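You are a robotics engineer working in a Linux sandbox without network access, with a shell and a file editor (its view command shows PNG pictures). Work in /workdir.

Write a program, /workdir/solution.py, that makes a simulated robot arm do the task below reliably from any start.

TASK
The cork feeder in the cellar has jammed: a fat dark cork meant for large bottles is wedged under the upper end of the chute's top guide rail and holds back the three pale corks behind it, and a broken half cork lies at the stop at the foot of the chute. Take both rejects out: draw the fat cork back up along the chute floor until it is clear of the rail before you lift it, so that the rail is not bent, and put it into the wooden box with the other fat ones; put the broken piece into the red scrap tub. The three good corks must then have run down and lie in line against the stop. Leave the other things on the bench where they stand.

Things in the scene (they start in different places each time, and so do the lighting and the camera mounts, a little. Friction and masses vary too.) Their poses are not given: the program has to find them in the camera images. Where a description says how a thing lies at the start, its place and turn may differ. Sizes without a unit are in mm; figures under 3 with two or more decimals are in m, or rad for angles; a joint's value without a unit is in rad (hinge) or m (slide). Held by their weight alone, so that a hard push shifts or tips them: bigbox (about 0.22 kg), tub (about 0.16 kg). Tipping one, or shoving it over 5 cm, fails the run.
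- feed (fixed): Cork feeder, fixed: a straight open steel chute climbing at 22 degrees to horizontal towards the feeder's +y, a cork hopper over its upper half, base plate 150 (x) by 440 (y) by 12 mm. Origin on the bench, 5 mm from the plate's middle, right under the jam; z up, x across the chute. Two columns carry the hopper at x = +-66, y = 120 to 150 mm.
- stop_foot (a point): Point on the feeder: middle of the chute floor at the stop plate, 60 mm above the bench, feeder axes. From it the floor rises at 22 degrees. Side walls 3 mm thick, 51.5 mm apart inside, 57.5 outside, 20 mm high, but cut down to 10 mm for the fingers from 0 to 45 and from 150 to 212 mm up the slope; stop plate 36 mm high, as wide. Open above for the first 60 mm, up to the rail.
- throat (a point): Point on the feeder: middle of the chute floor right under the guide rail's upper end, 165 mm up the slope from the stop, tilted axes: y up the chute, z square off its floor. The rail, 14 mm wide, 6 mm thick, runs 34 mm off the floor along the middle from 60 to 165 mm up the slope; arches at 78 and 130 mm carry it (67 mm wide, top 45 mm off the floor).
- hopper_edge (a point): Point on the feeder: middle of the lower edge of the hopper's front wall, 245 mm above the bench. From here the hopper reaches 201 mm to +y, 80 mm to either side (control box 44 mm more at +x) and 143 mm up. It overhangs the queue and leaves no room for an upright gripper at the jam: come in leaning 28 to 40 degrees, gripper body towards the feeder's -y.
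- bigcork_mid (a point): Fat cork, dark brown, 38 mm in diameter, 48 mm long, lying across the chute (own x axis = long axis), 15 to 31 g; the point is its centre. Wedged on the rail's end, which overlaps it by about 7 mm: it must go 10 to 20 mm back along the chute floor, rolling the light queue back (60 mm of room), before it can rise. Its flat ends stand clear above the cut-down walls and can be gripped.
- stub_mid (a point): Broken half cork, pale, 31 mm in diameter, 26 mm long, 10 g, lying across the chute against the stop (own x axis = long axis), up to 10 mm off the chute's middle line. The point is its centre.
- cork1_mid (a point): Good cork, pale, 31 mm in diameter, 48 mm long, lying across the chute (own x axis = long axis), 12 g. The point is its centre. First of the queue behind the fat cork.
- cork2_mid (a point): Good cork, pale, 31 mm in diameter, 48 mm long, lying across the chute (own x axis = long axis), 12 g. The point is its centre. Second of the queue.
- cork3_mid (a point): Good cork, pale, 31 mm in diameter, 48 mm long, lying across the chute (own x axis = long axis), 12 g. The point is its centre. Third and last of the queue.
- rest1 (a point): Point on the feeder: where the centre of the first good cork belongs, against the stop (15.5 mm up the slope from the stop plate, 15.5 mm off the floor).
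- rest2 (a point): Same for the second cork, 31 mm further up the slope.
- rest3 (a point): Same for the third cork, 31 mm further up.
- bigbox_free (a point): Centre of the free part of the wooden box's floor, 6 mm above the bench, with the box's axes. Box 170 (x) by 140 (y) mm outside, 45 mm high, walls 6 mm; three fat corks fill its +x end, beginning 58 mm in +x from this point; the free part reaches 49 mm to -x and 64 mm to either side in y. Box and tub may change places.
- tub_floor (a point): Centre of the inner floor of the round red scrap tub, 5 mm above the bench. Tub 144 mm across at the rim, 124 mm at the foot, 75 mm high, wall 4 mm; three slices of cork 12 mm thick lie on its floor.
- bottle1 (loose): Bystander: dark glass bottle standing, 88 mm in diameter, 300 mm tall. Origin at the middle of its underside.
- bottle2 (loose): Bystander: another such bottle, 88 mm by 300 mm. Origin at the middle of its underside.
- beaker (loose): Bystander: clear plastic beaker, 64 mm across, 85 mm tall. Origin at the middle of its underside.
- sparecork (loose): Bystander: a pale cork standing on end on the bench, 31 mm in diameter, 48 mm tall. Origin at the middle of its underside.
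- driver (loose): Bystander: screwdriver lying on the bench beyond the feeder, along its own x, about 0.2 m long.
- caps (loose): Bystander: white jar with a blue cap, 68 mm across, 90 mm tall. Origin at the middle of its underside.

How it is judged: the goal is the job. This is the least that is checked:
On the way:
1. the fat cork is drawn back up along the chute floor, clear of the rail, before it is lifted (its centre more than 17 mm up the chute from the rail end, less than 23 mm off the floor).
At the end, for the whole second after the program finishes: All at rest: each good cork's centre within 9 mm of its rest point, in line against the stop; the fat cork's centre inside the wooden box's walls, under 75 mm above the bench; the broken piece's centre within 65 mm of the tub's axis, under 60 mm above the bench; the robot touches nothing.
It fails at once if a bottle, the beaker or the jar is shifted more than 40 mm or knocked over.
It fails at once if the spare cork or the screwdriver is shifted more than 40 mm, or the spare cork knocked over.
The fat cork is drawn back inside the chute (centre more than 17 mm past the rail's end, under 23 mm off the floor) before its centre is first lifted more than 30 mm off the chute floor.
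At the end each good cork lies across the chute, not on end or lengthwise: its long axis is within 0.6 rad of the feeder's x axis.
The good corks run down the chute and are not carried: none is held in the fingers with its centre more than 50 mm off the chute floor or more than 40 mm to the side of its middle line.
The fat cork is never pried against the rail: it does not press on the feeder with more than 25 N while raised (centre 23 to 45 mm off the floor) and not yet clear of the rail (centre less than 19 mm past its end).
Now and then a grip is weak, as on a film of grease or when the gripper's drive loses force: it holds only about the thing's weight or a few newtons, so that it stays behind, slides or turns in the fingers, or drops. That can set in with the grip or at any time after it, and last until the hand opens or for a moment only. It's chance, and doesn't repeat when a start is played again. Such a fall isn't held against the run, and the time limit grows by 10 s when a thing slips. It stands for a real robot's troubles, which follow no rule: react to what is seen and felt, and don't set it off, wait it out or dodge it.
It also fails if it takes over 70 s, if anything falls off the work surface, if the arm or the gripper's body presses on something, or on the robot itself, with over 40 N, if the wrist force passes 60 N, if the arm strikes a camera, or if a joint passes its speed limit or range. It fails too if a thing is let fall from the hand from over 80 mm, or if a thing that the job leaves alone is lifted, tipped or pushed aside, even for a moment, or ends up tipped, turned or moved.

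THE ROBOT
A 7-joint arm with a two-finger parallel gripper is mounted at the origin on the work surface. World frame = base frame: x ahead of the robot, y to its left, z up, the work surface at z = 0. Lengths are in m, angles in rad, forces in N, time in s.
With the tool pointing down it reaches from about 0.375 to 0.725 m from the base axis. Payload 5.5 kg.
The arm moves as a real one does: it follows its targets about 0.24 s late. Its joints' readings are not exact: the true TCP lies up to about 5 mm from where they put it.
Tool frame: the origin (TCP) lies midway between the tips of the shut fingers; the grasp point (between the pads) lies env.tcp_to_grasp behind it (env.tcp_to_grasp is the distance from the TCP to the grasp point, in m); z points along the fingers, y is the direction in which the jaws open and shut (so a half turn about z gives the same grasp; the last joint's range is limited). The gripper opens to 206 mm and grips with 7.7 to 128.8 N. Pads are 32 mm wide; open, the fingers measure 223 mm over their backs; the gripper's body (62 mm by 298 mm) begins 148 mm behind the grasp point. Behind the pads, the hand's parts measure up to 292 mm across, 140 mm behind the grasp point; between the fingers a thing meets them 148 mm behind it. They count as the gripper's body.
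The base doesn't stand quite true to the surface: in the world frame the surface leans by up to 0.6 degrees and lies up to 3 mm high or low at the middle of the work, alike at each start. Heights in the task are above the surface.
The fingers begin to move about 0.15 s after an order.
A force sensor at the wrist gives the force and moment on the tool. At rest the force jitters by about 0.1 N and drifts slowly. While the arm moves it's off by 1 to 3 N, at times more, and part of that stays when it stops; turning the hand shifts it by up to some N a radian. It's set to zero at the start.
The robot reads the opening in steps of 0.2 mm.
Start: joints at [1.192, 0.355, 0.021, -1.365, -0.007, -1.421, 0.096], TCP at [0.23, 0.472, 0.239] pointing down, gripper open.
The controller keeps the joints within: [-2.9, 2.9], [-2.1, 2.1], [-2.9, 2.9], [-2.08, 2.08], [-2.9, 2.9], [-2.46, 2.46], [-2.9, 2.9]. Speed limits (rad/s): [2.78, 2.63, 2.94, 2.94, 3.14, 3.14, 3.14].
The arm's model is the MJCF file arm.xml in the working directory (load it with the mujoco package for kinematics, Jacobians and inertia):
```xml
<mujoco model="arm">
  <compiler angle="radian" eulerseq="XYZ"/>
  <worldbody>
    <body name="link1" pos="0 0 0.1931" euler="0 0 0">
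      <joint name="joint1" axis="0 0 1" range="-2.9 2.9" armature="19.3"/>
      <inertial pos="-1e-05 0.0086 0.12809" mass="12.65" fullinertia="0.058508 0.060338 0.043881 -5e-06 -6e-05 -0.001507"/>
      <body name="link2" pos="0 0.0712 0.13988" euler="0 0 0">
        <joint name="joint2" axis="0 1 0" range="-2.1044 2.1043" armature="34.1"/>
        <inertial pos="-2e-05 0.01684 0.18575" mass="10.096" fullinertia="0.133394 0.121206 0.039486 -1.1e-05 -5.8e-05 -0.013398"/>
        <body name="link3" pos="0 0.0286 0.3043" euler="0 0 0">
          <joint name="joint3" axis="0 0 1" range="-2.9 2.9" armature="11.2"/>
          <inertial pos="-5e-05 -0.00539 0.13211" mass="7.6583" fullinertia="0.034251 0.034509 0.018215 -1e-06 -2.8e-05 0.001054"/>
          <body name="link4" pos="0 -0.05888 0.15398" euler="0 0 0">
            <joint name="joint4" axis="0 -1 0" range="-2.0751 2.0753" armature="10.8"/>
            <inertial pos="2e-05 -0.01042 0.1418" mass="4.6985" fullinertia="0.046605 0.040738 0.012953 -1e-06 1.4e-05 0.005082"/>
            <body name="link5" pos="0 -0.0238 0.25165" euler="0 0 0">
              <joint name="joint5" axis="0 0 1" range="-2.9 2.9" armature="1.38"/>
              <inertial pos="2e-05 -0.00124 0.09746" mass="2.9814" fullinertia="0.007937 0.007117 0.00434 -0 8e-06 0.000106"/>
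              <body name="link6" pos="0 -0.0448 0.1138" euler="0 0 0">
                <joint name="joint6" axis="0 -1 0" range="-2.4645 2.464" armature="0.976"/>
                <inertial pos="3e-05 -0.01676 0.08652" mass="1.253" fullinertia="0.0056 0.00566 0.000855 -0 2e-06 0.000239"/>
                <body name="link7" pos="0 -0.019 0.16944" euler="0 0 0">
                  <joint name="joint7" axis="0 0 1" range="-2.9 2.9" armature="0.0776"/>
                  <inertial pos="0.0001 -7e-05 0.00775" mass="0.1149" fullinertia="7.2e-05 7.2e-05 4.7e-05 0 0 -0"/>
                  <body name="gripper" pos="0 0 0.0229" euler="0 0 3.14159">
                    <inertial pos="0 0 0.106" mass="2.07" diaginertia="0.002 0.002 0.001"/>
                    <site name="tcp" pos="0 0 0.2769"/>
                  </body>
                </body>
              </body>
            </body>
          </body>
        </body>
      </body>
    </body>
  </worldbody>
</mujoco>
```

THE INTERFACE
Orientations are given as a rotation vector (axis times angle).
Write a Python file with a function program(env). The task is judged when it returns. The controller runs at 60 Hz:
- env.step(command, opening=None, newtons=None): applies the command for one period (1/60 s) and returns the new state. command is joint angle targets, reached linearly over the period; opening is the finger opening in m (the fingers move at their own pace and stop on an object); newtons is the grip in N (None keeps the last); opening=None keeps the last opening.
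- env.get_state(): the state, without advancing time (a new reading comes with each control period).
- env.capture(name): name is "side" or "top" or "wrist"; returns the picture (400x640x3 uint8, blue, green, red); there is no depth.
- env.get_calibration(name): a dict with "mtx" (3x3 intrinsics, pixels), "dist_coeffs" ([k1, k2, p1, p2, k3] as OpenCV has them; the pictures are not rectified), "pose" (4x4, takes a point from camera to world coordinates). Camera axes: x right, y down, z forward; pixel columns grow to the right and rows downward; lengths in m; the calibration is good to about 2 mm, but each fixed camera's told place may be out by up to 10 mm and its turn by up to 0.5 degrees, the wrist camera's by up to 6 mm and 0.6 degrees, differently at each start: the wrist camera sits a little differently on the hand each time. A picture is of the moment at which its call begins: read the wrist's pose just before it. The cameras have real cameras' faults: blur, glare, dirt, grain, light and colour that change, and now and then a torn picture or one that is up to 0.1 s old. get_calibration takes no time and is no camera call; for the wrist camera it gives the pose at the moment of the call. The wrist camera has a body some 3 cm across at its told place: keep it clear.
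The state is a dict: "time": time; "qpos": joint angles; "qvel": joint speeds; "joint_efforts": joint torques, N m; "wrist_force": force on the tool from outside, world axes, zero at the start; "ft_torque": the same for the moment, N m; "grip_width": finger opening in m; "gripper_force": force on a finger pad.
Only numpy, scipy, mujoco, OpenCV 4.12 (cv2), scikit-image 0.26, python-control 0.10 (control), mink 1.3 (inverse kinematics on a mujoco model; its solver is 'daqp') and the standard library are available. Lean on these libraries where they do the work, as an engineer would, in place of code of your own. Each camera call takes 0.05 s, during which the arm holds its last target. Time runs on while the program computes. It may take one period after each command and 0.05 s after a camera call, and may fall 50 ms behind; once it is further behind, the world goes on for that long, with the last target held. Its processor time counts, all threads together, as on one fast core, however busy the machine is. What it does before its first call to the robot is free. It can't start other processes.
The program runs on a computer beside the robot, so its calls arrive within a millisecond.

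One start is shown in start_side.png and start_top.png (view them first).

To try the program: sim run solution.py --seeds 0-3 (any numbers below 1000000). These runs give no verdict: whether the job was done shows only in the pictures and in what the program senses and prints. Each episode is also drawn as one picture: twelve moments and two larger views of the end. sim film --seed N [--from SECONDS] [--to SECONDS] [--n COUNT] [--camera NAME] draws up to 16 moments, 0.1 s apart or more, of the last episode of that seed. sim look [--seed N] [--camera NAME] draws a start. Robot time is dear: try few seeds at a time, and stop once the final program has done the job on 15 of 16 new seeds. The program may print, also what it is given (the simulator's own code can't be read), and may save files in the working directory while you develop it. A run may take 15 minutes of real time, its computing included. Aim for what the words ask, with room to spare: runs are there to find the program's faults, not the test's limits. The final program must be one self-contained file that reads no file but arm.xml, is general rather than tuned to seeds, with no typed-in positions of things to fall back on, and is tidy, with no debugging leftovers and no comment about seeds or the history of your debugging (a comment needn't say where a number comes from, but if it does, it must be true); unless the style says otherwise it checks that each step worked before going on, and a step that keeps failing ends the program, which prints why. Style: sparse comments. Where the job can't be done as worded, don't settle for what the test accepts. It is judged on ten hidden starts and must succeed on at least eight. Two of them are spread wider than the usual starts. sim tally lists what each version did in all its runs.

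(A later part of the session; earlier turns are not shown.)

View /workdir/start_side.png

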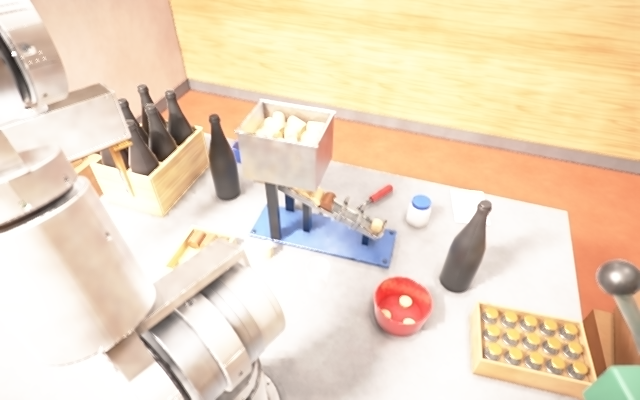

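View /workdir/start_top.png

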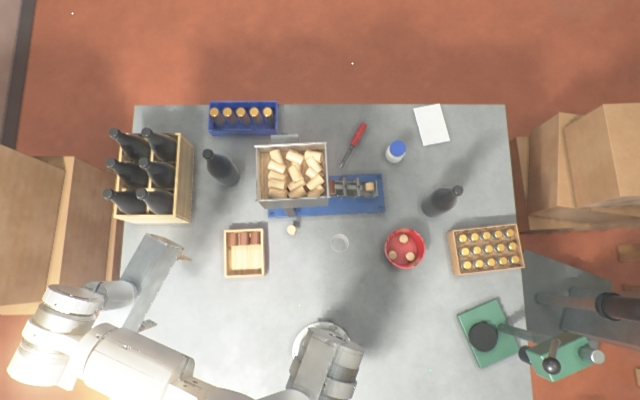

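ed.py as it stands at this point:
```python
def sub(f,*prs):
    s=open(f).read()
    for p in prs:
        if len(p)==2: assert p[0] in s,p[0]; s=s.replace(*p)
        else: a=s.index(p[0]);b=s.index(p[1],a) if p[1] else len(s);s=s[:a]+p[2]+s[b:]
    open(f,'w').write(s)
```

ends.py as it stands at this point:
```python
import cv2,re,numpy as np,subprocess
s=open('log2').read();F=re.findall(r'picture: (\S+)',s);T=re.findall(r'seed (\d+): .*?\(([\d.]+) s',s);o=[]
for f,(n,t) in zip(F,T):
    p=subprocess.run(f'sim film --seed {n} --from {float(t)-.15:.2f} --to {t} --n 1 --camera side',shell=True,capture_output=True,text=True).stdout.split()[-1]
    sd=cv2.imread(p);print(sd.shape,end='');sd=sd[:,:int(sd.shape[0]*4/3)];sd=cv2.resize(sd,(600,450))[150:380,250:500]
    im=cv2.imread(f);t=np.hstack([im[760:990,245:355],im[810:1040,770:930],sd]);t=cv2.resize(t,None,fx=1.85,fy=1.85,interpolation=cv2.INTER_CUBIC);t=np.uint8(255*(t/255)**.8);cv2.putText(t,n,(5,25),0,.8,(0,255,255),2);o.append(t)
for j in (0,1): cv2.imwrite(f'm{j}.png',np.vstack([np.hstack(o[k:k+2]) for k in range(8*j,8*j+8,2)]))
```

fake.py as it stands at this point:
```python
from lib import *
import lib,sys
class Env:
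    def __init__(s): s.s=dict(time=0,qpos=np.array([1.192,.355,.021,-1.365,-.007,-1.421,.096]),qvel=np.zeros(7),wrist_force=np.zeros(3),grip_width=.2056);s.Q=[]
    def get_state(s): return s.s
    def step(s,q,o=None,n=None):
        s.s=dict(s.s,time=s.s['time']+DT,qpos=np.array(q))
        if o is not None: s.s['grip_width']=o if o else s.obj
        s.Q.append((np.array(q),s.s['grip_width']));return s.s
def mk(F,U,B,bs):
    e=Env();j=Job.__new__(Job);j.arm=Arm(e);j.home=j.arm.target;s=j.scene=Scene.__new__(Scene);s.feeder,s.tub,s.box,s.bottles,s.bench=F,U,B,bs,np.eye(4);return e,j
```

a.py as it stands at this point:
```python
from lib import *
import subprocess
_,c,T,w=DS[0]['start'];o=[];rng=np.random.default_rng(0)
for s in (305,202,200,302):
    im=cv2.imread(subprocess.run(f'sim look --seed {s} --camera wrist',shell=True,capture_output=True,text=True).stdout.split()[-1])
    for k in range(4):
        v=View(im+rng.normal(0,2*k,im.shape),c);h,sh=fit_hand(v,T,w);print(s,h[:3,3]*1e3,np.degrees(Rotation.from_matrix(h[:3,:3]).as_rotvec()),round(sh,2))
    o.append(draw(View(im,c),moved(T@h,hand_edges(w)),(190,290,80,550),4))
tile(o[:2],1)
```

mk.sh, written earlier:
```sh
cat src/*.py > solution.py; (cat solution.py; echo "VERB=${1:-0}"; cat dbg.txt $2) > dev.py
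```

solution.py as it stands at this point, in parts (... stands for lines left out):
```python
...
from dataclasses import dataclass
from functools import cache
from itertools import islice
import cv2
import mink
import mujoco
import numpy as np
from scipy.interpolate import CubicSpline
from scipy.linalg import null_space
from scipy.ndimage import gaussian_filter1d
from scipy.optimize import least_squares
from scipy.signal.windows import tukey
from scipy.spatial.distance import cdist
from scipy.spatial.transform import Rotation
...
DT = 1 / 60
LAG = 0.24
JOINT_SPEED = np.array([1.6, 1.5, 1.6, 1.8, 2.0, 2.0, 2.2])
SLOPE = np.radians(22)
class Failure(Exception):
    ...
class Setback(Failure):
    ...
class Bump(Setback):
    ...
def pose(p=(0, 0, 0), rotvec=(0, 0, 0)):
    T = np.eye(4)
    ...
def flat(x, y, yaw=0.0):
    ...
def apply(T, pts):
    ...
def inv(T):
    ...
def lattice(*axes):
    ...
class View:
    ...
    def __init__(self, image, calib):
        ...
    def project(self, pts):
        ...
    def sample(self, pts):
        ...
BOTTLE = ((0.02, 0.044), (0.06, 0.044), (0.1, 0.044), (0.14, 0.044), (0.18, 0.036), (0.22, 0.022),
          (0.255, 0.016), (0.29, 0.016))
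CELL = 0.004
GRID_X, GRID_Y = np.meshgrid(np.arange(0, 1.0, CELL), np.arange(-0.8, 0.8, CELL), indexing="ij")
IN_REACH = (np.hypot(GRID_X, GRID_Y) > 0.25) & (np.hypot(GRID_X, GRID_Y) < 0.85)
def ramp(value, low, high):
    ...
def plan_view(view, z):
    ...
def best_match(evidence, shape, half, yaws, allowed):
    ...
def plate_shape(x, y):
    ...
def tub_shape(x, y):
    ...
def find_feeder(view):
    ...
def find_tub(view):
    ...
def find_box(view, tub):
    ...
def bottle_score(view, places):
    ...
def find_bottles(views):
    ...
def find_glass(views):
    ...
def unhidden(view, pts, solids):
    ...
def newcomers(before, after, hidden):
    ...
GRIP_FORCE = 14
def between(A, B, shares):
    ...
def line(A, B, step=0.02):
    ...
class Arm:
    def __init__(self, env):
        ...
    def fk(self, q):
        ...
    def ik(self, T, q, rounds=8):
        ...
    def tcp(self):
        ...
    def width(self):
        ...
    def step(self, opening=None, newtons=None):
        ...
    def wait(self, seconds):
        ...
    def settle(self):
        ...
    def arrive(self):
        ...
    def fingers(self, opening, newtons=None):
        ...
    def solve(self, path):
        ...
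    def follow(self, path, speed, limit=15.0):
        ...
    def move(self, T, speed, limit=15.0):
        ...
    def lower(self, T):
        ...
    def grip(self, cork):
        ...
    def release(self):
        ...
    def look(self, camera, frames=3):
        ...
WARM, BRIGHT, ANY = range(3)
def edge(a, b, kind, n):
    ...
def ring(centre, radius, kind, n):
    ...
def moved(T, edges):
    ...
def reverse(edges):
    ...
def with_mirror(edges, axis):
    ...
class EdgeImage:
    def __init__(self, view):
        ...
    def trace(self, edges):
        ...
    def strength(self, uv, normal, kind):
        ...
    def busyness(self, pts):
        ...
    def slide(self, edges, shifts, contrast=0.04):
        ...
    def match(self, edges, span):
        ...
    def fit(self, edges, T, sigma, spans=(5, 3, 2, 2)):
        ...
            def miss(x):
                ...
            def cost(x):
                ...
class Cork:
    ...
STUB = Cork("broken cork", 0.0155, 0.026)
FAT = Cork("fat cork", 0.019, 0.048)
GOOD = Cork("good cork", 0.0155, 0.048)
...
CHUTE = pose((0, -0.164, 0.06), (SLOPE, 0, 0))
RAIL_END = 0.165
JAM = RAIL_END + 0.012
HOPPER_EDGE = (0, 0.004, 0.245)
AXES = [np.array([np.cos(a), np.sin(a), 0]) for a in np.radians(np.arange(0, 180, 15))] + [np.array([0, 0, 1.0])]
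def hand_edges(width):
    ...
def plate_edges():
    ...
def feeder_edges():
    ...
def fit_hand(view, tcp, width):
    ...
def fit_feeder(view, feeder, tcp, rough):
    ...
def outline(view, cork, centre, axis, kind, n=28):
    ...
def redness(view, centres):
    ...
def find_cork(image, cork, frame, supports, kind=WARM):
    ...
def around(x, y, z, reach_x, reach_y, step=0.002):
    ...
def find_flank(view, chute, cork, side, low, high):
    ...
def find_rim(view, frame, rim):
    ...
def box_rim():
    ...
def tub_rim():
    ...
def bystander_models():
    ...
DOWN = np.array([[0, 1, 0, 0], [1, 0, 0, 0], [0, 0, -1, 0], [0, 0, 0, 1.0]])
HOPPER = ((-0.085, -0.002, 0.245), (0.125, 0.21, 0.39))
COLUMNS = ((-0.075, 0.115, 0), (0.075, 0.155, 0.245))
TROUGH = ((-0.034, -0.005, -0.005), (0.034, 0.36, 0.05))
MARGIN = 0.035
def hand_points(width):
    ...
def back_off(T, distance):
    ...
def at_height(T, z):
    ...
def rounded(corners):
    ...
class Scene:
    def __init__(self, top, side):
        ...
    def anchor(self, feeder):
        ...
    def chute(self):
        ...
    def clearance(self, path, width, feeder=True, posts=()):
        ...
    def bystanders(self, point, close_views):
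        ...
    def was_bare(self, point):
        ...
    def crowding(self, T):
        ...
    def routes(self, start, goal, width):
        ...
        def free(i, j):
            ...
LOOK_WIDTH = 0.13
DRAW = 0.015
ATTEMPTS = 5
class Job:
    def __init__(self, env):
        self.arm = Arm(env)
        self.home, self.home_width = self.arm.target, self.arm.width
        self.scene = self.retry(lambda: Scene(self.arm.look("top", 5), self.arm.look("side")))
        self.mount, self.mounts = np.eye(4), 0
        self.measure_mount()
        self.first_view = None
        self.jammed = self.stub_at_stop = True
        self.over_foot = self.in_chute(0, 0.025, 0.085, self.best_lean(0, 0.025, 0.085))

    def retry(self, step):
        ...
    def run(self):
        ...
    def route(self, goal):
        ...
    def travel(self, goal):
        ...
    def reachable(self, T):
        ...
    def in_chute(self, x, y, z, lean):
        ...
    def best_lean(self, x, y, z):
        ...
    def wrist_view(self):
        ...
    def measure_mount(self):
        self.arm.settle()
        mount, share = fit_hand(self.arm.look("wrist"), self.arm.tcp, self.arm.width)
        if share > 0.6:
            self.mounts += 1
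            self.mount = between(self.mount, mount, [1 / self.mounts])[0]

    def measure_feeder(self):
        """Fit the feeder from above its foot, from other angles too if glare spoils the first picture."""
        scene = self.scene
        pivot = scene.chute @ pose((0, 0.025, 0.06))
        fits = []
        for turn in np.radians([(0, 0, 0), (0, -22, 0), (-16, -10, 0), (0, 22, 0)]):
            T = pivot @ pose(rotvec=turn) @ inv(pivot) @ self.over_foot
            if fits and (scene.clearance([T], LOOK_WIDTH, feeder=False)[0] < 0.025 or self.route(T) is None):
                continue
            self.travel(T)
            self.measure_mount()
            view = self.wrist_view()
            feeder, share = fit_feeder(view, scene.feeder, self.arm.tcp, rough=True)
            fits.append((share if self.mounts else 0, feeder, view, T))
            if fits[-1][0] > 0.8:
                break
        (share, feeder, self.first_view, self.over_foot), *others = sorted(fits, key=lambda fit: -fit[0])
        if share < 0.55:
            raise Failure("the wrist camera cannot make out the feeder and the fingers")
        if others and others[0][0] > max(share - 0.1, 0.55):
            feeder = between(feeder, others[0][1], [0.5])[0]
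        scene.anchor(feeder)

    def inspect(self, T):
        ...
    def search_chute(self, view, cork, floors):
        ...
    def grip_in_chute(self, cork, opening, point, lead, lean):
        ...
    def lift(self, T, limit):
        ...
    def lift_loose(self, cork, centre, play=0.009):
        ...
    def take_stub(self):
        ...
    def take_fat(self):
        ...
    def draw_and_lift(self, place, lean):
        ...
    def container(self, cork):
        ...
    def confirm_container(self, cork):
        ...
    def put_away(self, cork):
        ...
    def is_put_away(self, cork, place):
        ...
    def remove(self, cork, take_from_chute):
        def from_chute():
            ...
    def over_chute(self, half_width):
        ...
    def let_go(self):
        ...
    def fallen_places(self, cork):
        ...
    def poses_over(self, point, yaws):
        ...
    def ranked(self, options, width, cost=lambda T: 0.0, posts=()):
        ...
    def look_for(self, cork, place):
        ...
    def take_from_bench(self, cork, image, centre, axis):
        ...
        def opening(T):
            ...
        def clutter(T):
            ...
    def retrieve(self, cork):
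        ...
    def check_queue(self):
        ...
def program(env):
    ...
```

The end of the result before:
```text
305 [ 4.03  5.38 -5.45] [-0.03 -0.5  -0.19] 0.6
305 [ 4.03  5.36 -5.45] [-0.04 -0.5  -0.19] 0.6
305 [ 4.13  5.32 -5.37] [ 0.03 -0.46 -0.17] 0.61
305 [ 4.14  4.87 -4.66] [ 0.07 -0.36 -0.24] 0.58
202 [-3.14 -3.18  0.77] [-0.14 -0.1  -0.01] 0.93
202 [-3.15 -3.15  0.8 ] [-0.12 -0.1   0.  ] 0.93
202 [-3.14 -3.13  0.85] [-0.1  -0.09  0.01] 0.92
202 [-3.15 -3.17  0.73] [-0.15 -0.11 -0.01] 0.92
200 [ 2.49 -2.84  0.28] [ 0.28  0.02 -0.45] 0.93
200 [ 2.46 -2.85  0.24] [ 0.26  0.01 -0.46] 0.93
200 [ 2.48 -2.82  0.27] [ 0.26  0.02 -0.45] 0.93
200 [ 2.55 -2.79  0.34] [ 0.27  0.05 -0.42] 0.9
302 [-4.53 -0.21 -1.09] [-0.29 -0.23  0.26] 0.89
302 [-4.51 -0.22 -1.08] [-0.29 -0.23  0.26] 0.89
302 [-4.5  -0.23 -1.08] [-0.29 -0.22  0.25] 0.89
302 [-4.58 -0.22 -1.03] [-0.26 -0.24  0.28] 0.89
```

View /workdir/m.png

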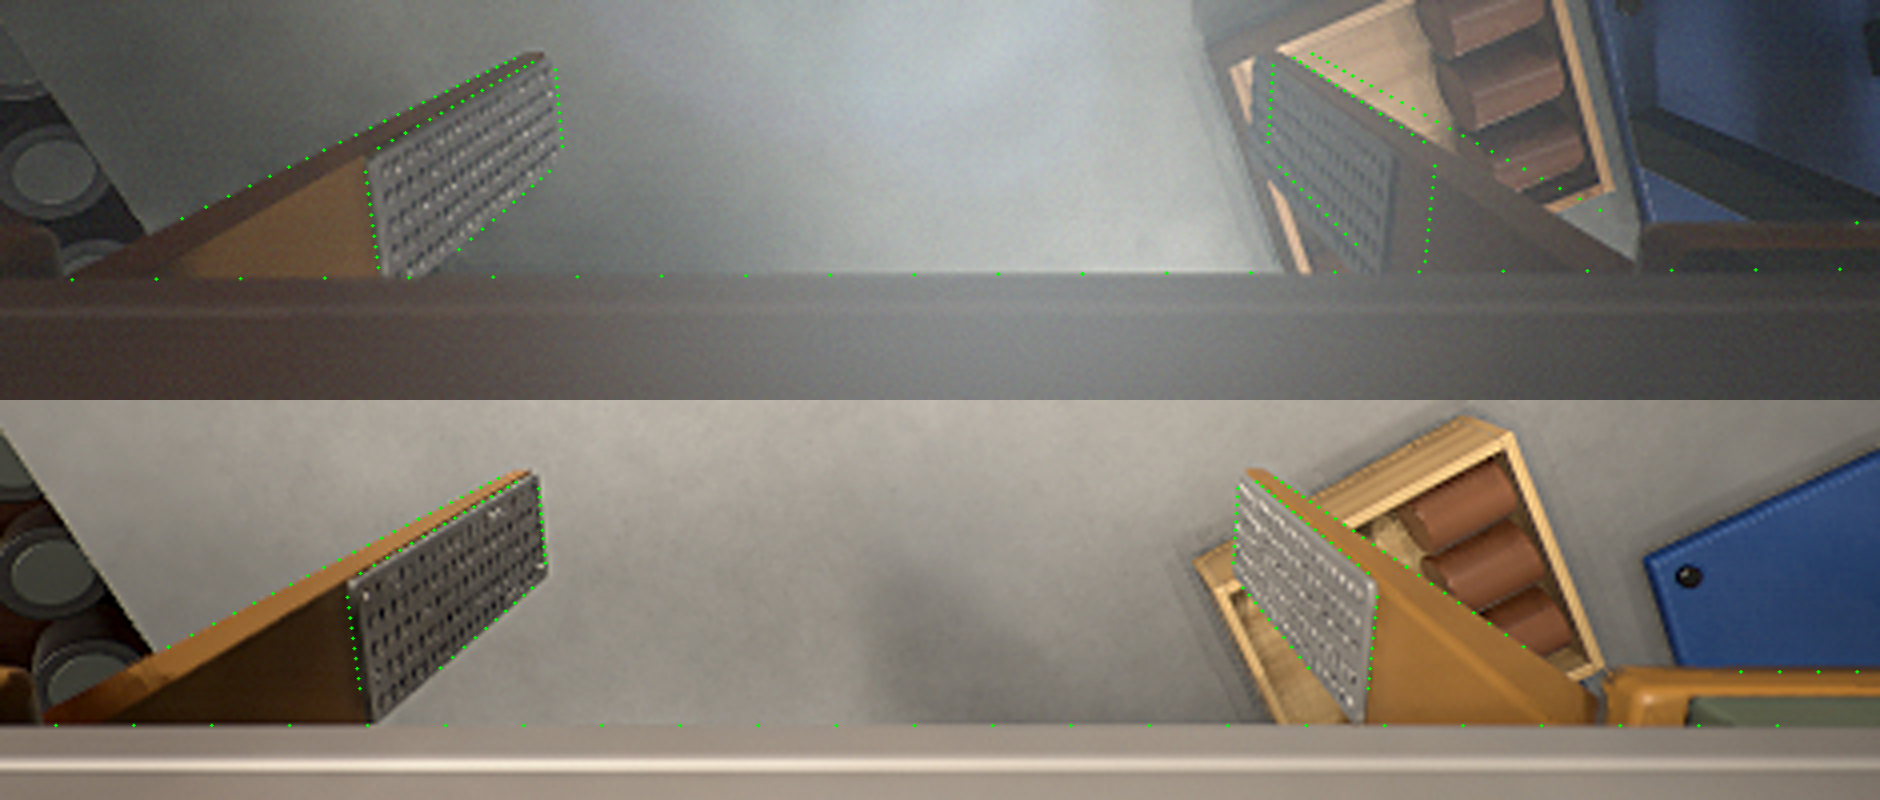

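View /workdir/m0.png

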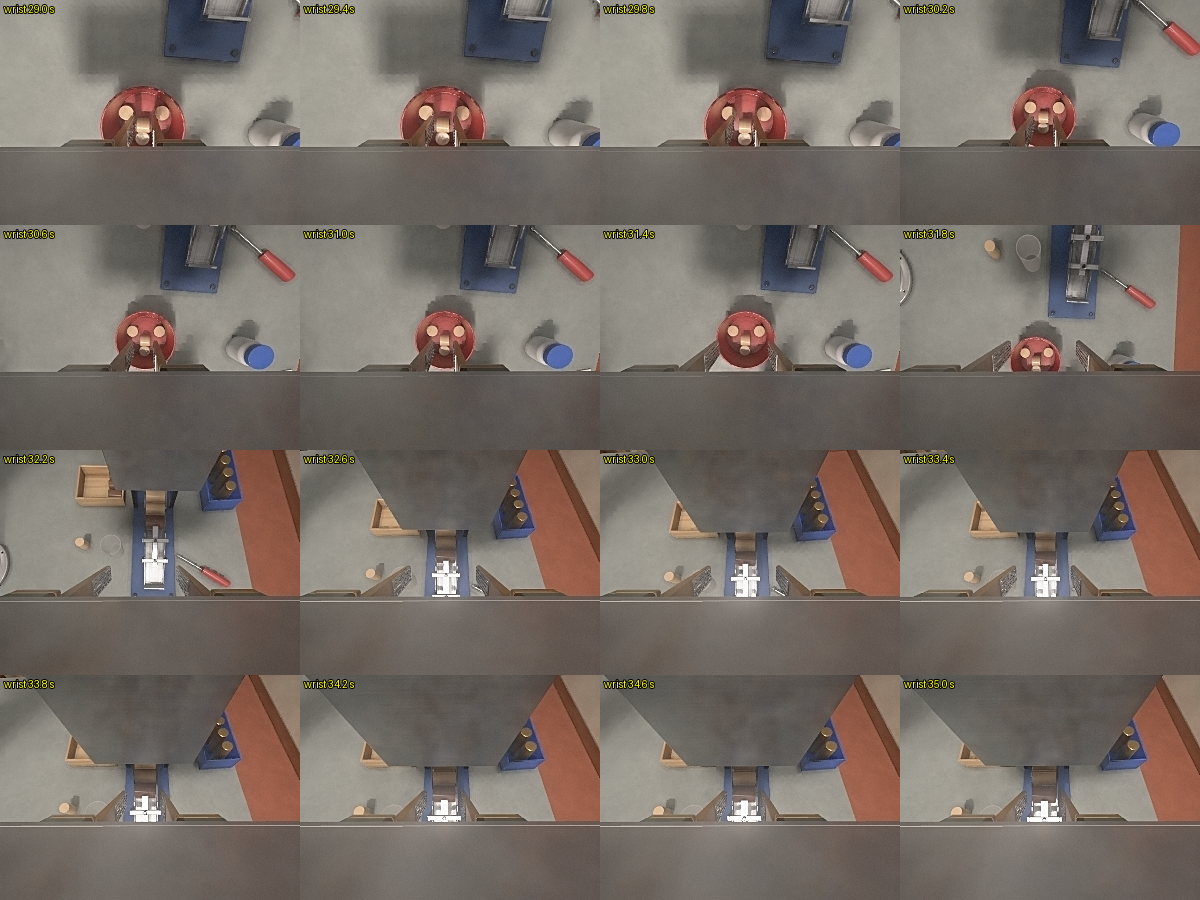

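```bash
cd /workdir; python - <<'E'
from ed import sub
sub('src/g_job.py',
("        if share > 0.6:\n            self.mounts","    def measure_feeder",'''        if share > self.mount_share:
            self.mount, self.mount_share = mount, share

'''),("self.mount, self.mounts = np.eye(4), 0","self.mount, self.mount_share = np.eye(4), 0.0"),
("share if self.mounts else 0","share if self.mount_share > 0.7 else 0"))
E
sh mk.sh; md5sum solution.py; sim run solution.py --seeds 305-305 | tee l305; grep -q 'done:' l305 && ! grep -q 'met some' l305 && { sim run solution.py --seeds 400-415 > log2; grep -v -e printed -e drawn log2 | sed 's/(forces.*limit)//'; python ends.py >/dev/null; }
```

View /workdir/m0.png

View /workdir/m1.png

```text
29f9ae94ac2d9fe3d87bab73c0278252  solution.py
seed 305: ran (44.88 s, 1.14 s of it while the program computed)
  peaks (forces smoothed over 0.04 s; joint_speed as a share of its limit): {'wrist_N': 3.2, 'joint_speed': 0.45}
  printed:
    done: both rejects are put away and the good corks lie against the stop
seed 305 drawn, picture: /workdir/pics/film_95_305.png
1 run
seed 400: ran (49.25 s, 2.9 s of it while the program computed)
  peaks : {'wrist_N': 4.0, 'joint_speed': 0.53}
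    done: both rejects are put away and the good corks lie against the stop
seed 401: ran (49.63 s, 2.43 s of it while the program computed)
  peaks : {'wrist_N': 3.85, 'joint_speed': 0.38}
    done: both rejects are put away and the good corks lie against the stop
seed 402: ran (49.99 s, 3.08 s of it while the program computed)
  peaks : {'wrist_N': 3.13, 'joint_speed': 0.53}
    done: both rejects are put away and the good corks lie against the stop
seed 403: ran (49.18 s, 1.89 s of it while the program computed)
  peaks : {'wrist_N': 3.91, 'joint_speed': 0.44}
    done: both rejects are put away and the good corks lie against the stop
seed 404: ran (66.05 s, 0.92 s of it while the program computed)
  peaks : {'wrist_N': 3.49, 'joint_speed': 0.37}
    fat cork: it did not come clear of the rail
    fat cork: it did not come clear of the rail
    done: both rejects are put away and the good corks lie against the stop
seed 405: stopped at 18.14 s: the arm or the gripper's body pressed on something with over 40 N (gripper body/arm wrist3 on crate_c8) (18.14 s, 1.08 s of it while the program computed)
  peaks : {'wrist_N': 43.73, 'joint_speed': 0.37}
seed 406: ran (46.39 s, 1.18 s of it while the program computed)
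  peaks : {'wrist_N': 3.32, 'joint_speed': 0.41}
    done: both rejects are put away and the good corks lie against the stop
seed 407: ran (50.18 s, 2.77 s of it while the program computed)
  peaks : {'wrist_N': 3.91, 'joint_speed': 0.36}
    done: both rejects are put away and the good corks lie against the stop
seed 408: ran (46.66 s, 1.19 s of it while the program computed)
  peaks : {'wrist_N': 2.99, 'joint_speed': 0.46}
    done: both rejects are put away and the good corks lie against the stop
seed 409: ran (47.22 s, 1.25 s of it while the program computed)
  peaks : {'wrist_N': 3.49, 'joint_speed': 0.41}
    done: both rejects are put away and the good corks lie against the stop
seed 410: ran (45.82 s, 1.13 s of it while the program computed)
  peaks : {'wrist_N': 3.32, 'joint_speed': 0.49}
    done: both rejects are put away and the good corks lie against the stop
seed 411: ran (13.97 s, 0.9 s of it while the program computed)
  peaks : {'wrist_N': 3.09, 'joint_speed': 0.37}
    stopped: the hand has no room to put the broken cork away
seed 412: ran (44.9 s, 0.75 s of it while the program computed)
  peaks : {'wrist_N': 3.2, 'joint_speed': 0.43}
    done: both rejects are put away and the good corks lie against the stop
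seed 413: ran (45.67 s, 1.3 s of it while the program computed)
  peaks : {'wrist_N': 3.95, 'joint_speed': 0.35}
    done: both rejects are put away and the good corks lie against the stop
seed 414: ran (49.18 s, 2.86 s of it while the program computed)
  peaks : {'wrist_N': 3.99, 'joint_speed': 0.52}
    done: both rejects are put away and the good corks lie against the stop
seed 415: ran (47.8 s, 1.02 s of it while the program computed)
  peaks : {'wrist_N': 4.04, 'joint_speed': 0.41}
    done: both rejects are put away and the good corks lie against the stop
16 run
```

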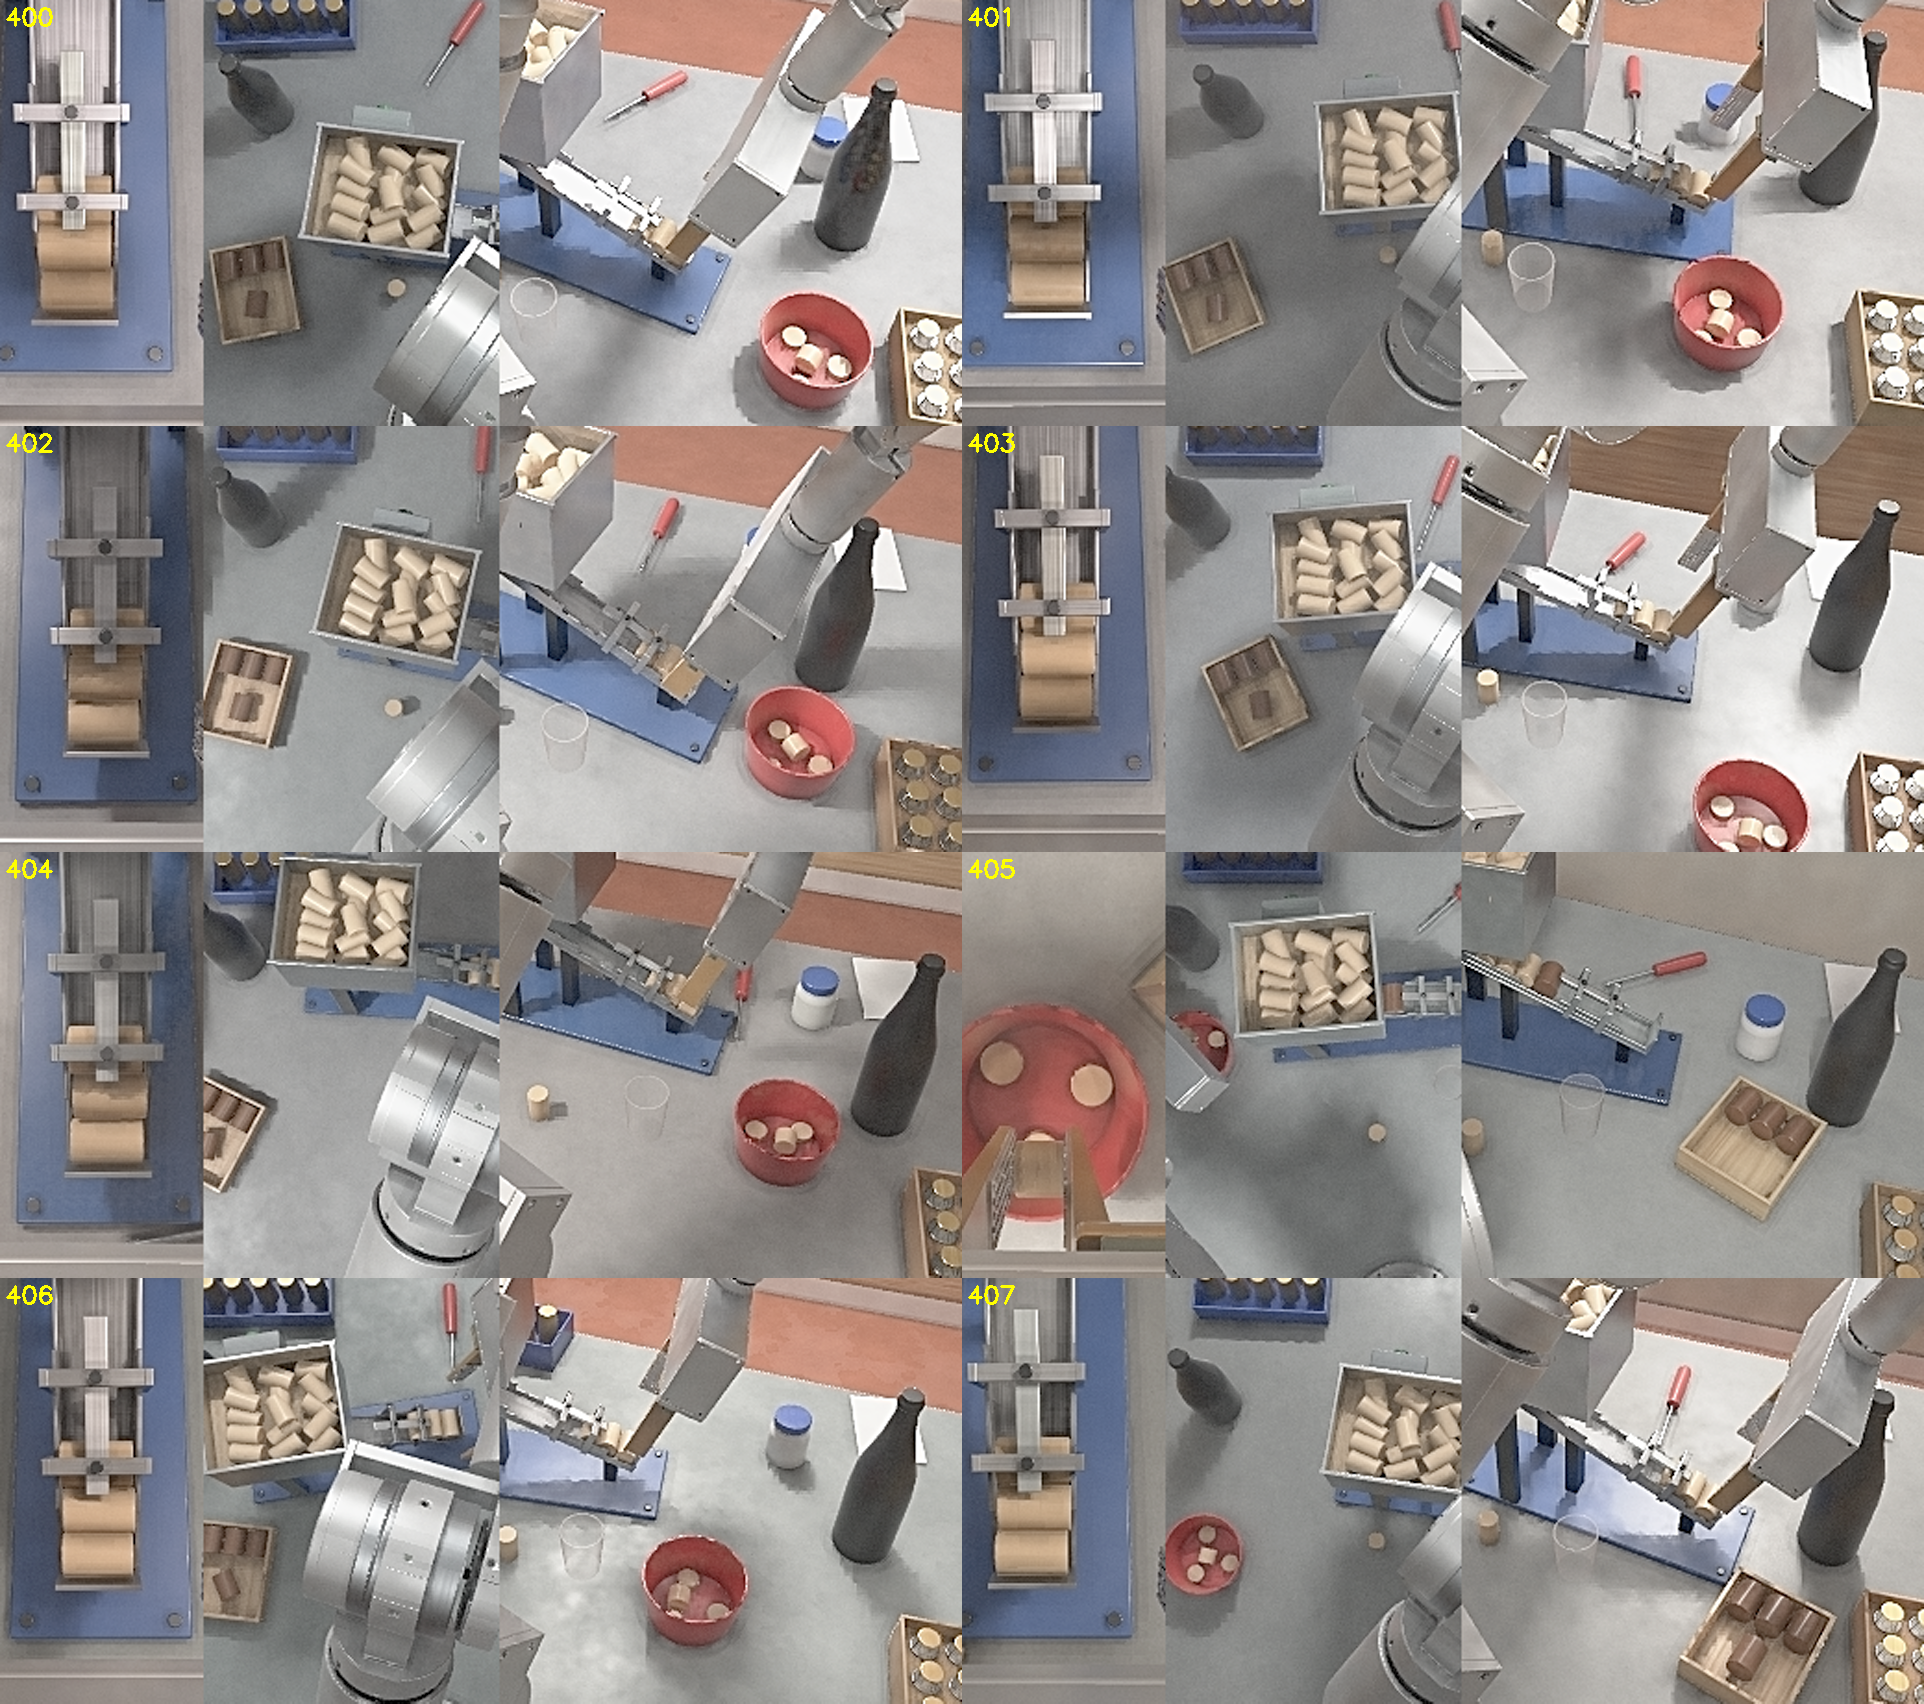

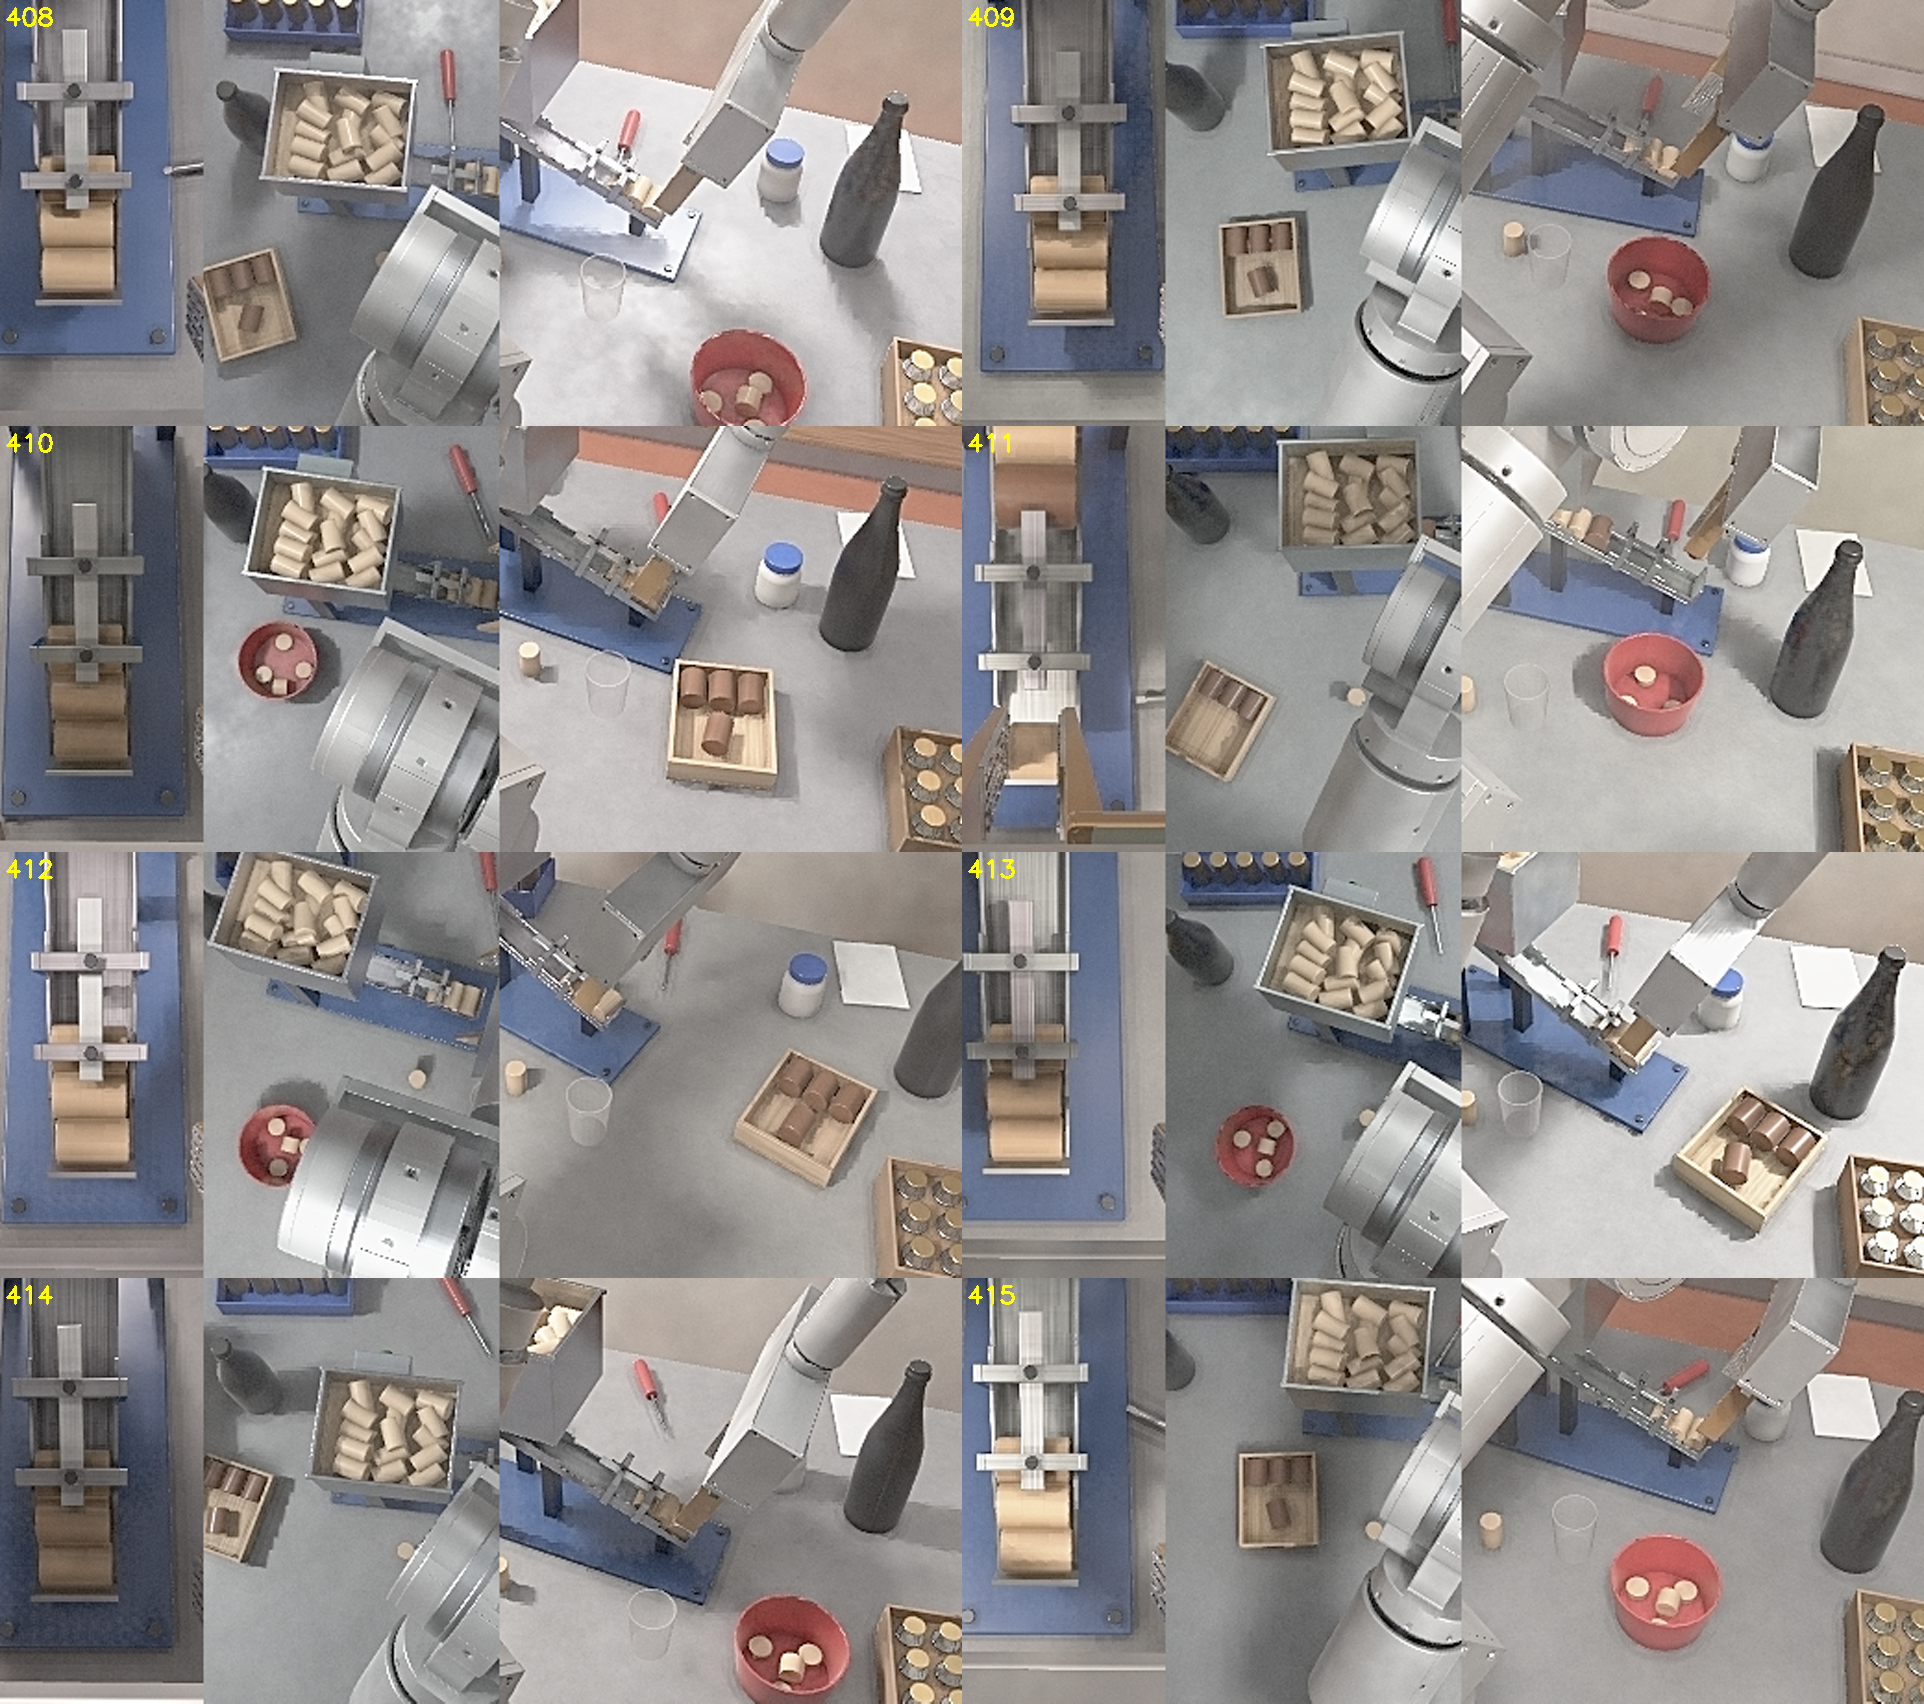

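```bash
cd /workdir; cp $(grep -o 'pics/film_[0-9]*_405.png' log2) m0.png; cat > x3.txt <<'E'
def _run(self):
    self.arm.step(LOOK_WIDTH);self.measure_feeder()
    if S==404:self.take_fat()
Job.run=_run
E
for s in 404 405 411; do sh mk.sh 0 x3.txt; echo "S=$s">>dev.py; sim run dev.py --seeds $s-$s | grep -e feeder -e flank -e stopped; done
cat > a.py <<'E'
from fake import *
import os
o=[];fs=sorted(glob.glob('d/r_*'),key=os.path.getmtime)[-3:];print(fs)
A=pickle.load(open(fs[0],'rb'));l=A[-1];v=View(*l[1:3]);o.append(cv2.resize(l[1][180:280,220:380],(960,600),interpolation=cv2.INTER_CUBIC))
print(np.array([find_flank(v,l[3]@CHUTE,FAT,-1,p,p+.0004)[1] for p in np.arange(.173,.2,.001)]))
for f in fs[1:]:
    A=pickle.load(open(f,'rb'));s=Scene(*[View(*a[1:3]) for a in A[:2]]);e,j=mk(0,0,0,0);j.scene=s;j.over_foot=j.in_chute(0,.025,.085,j.best_lean(0,.025,.085));s.anchor(fit_feeder(View(*A[2][1:3]),s.feeder,A[2][4],True)[0])
    j.arm.step(.13);j.travel(j.over_foot);e.obj=.026;j.lift_loose(STUB,(0,.016,.0155));print(j.arm.q,np.degrees(np.arccos(-j.arm.target[2,2])))
    low=j.container(STUB)@pose((0,0,.0175))
    for T in islice(j.ranked([(low@flat(0,0,y)@DOWN,0) for y in np.radians(np.arange(0,360,15))],lambda T:.026),6):print(np.degrees(yaw_of(T)).round(),s.clearance([T,back_off(T,.06)],.026)*1e3,s.crowding(T),j.route(at_height(T,.13)) is not None)
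    if f==fs[1]:
      for v in s.views:
        im=np.uint8(v.sample(np.dstack([GRID_X,GRID_Y,GRID_X*0+.2])))
        for p in s.glass: cv2.circle(im,(int((p[1]+.8)/CELL),int(p[0]/CELL)),1,(0,255,0),-1)
        for p in s.bottles+[s.tub[:3,3]]: cv2.circle(im,(int((p[1]+.8)/CELL),int(p[0]/CELL)),11,(255,0,255),1)
        o.append(cv2.resize(im[::-1,::-1],(960,600)))
o.append(cv2.resize(cv2.imread('m0.png')[750:1125,600:],(960,600)));tile(o,2)
E
python a.py
```

View /workdir/m.png

```text
    hand 0.85; hand 0.94; fit 0.97 z -4.3; feeder 659_29 tub [ 0.462 -0.303 -0.006] box [ 0.372  0.408 -0.007] [[0.56, -0.45], [0.68, 0.35]]
    fit 1.00 z -4.2; flank [0.179  0.3609]
    flank [0.19   0.3432]
    hand 0.88; hand 0.97; fit 1.00 z -5.3; feeder 564_35 tub [ 0.485  0.388 -0.006] box [ 0.475 -0.316 -0.006] [[0.59, -0.42], [0.68, 0.4]]
    hand 0.81; hand 0.77; fit 0.98 z -4.0; feeder 649_-54 tub [ 0.846 -0.102 -0.003] box [ 0.338  0.31  -0.005] [[0.54, -0.41], [0.68, 0.34]]
['d/r_659_29.pkl', 'd/r_564_35.pkl', 'd/r_649_-54.pkl']
[ 0.01  0.01  0.02 -0.01 -0.03 -0.08 -0.08 -0.02  0.01  0.   -0.    0.03  0.05  0.02 -0.02  0.02  0.22  0.34  0.31  0.25  0.13  0.13  0.24  0.26  0.13  0.06
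  0.03  0.16]
[-0.4   0.72  0.   -1.04  0.34 -1.56 -2.1 ] 21.90308754826864
135.0 [49.9  57.57] 0.05991839366168185 True
-45.0 [49.9  53.91] 0.05991839366168185 True
60.0 [29.66 35.51] 0.05529043656118667 True
150.0 [22.2 22.2] 0.05677952355039106 True
120.0 [13.76 28.78] 0.054764956890706436 True
45.0 [13.04 13.04] 0.05500161213566861 True
[-0.48  1.03  0.   -0.43  0.35 -1.85 -2.01] 22.174680763017825
```

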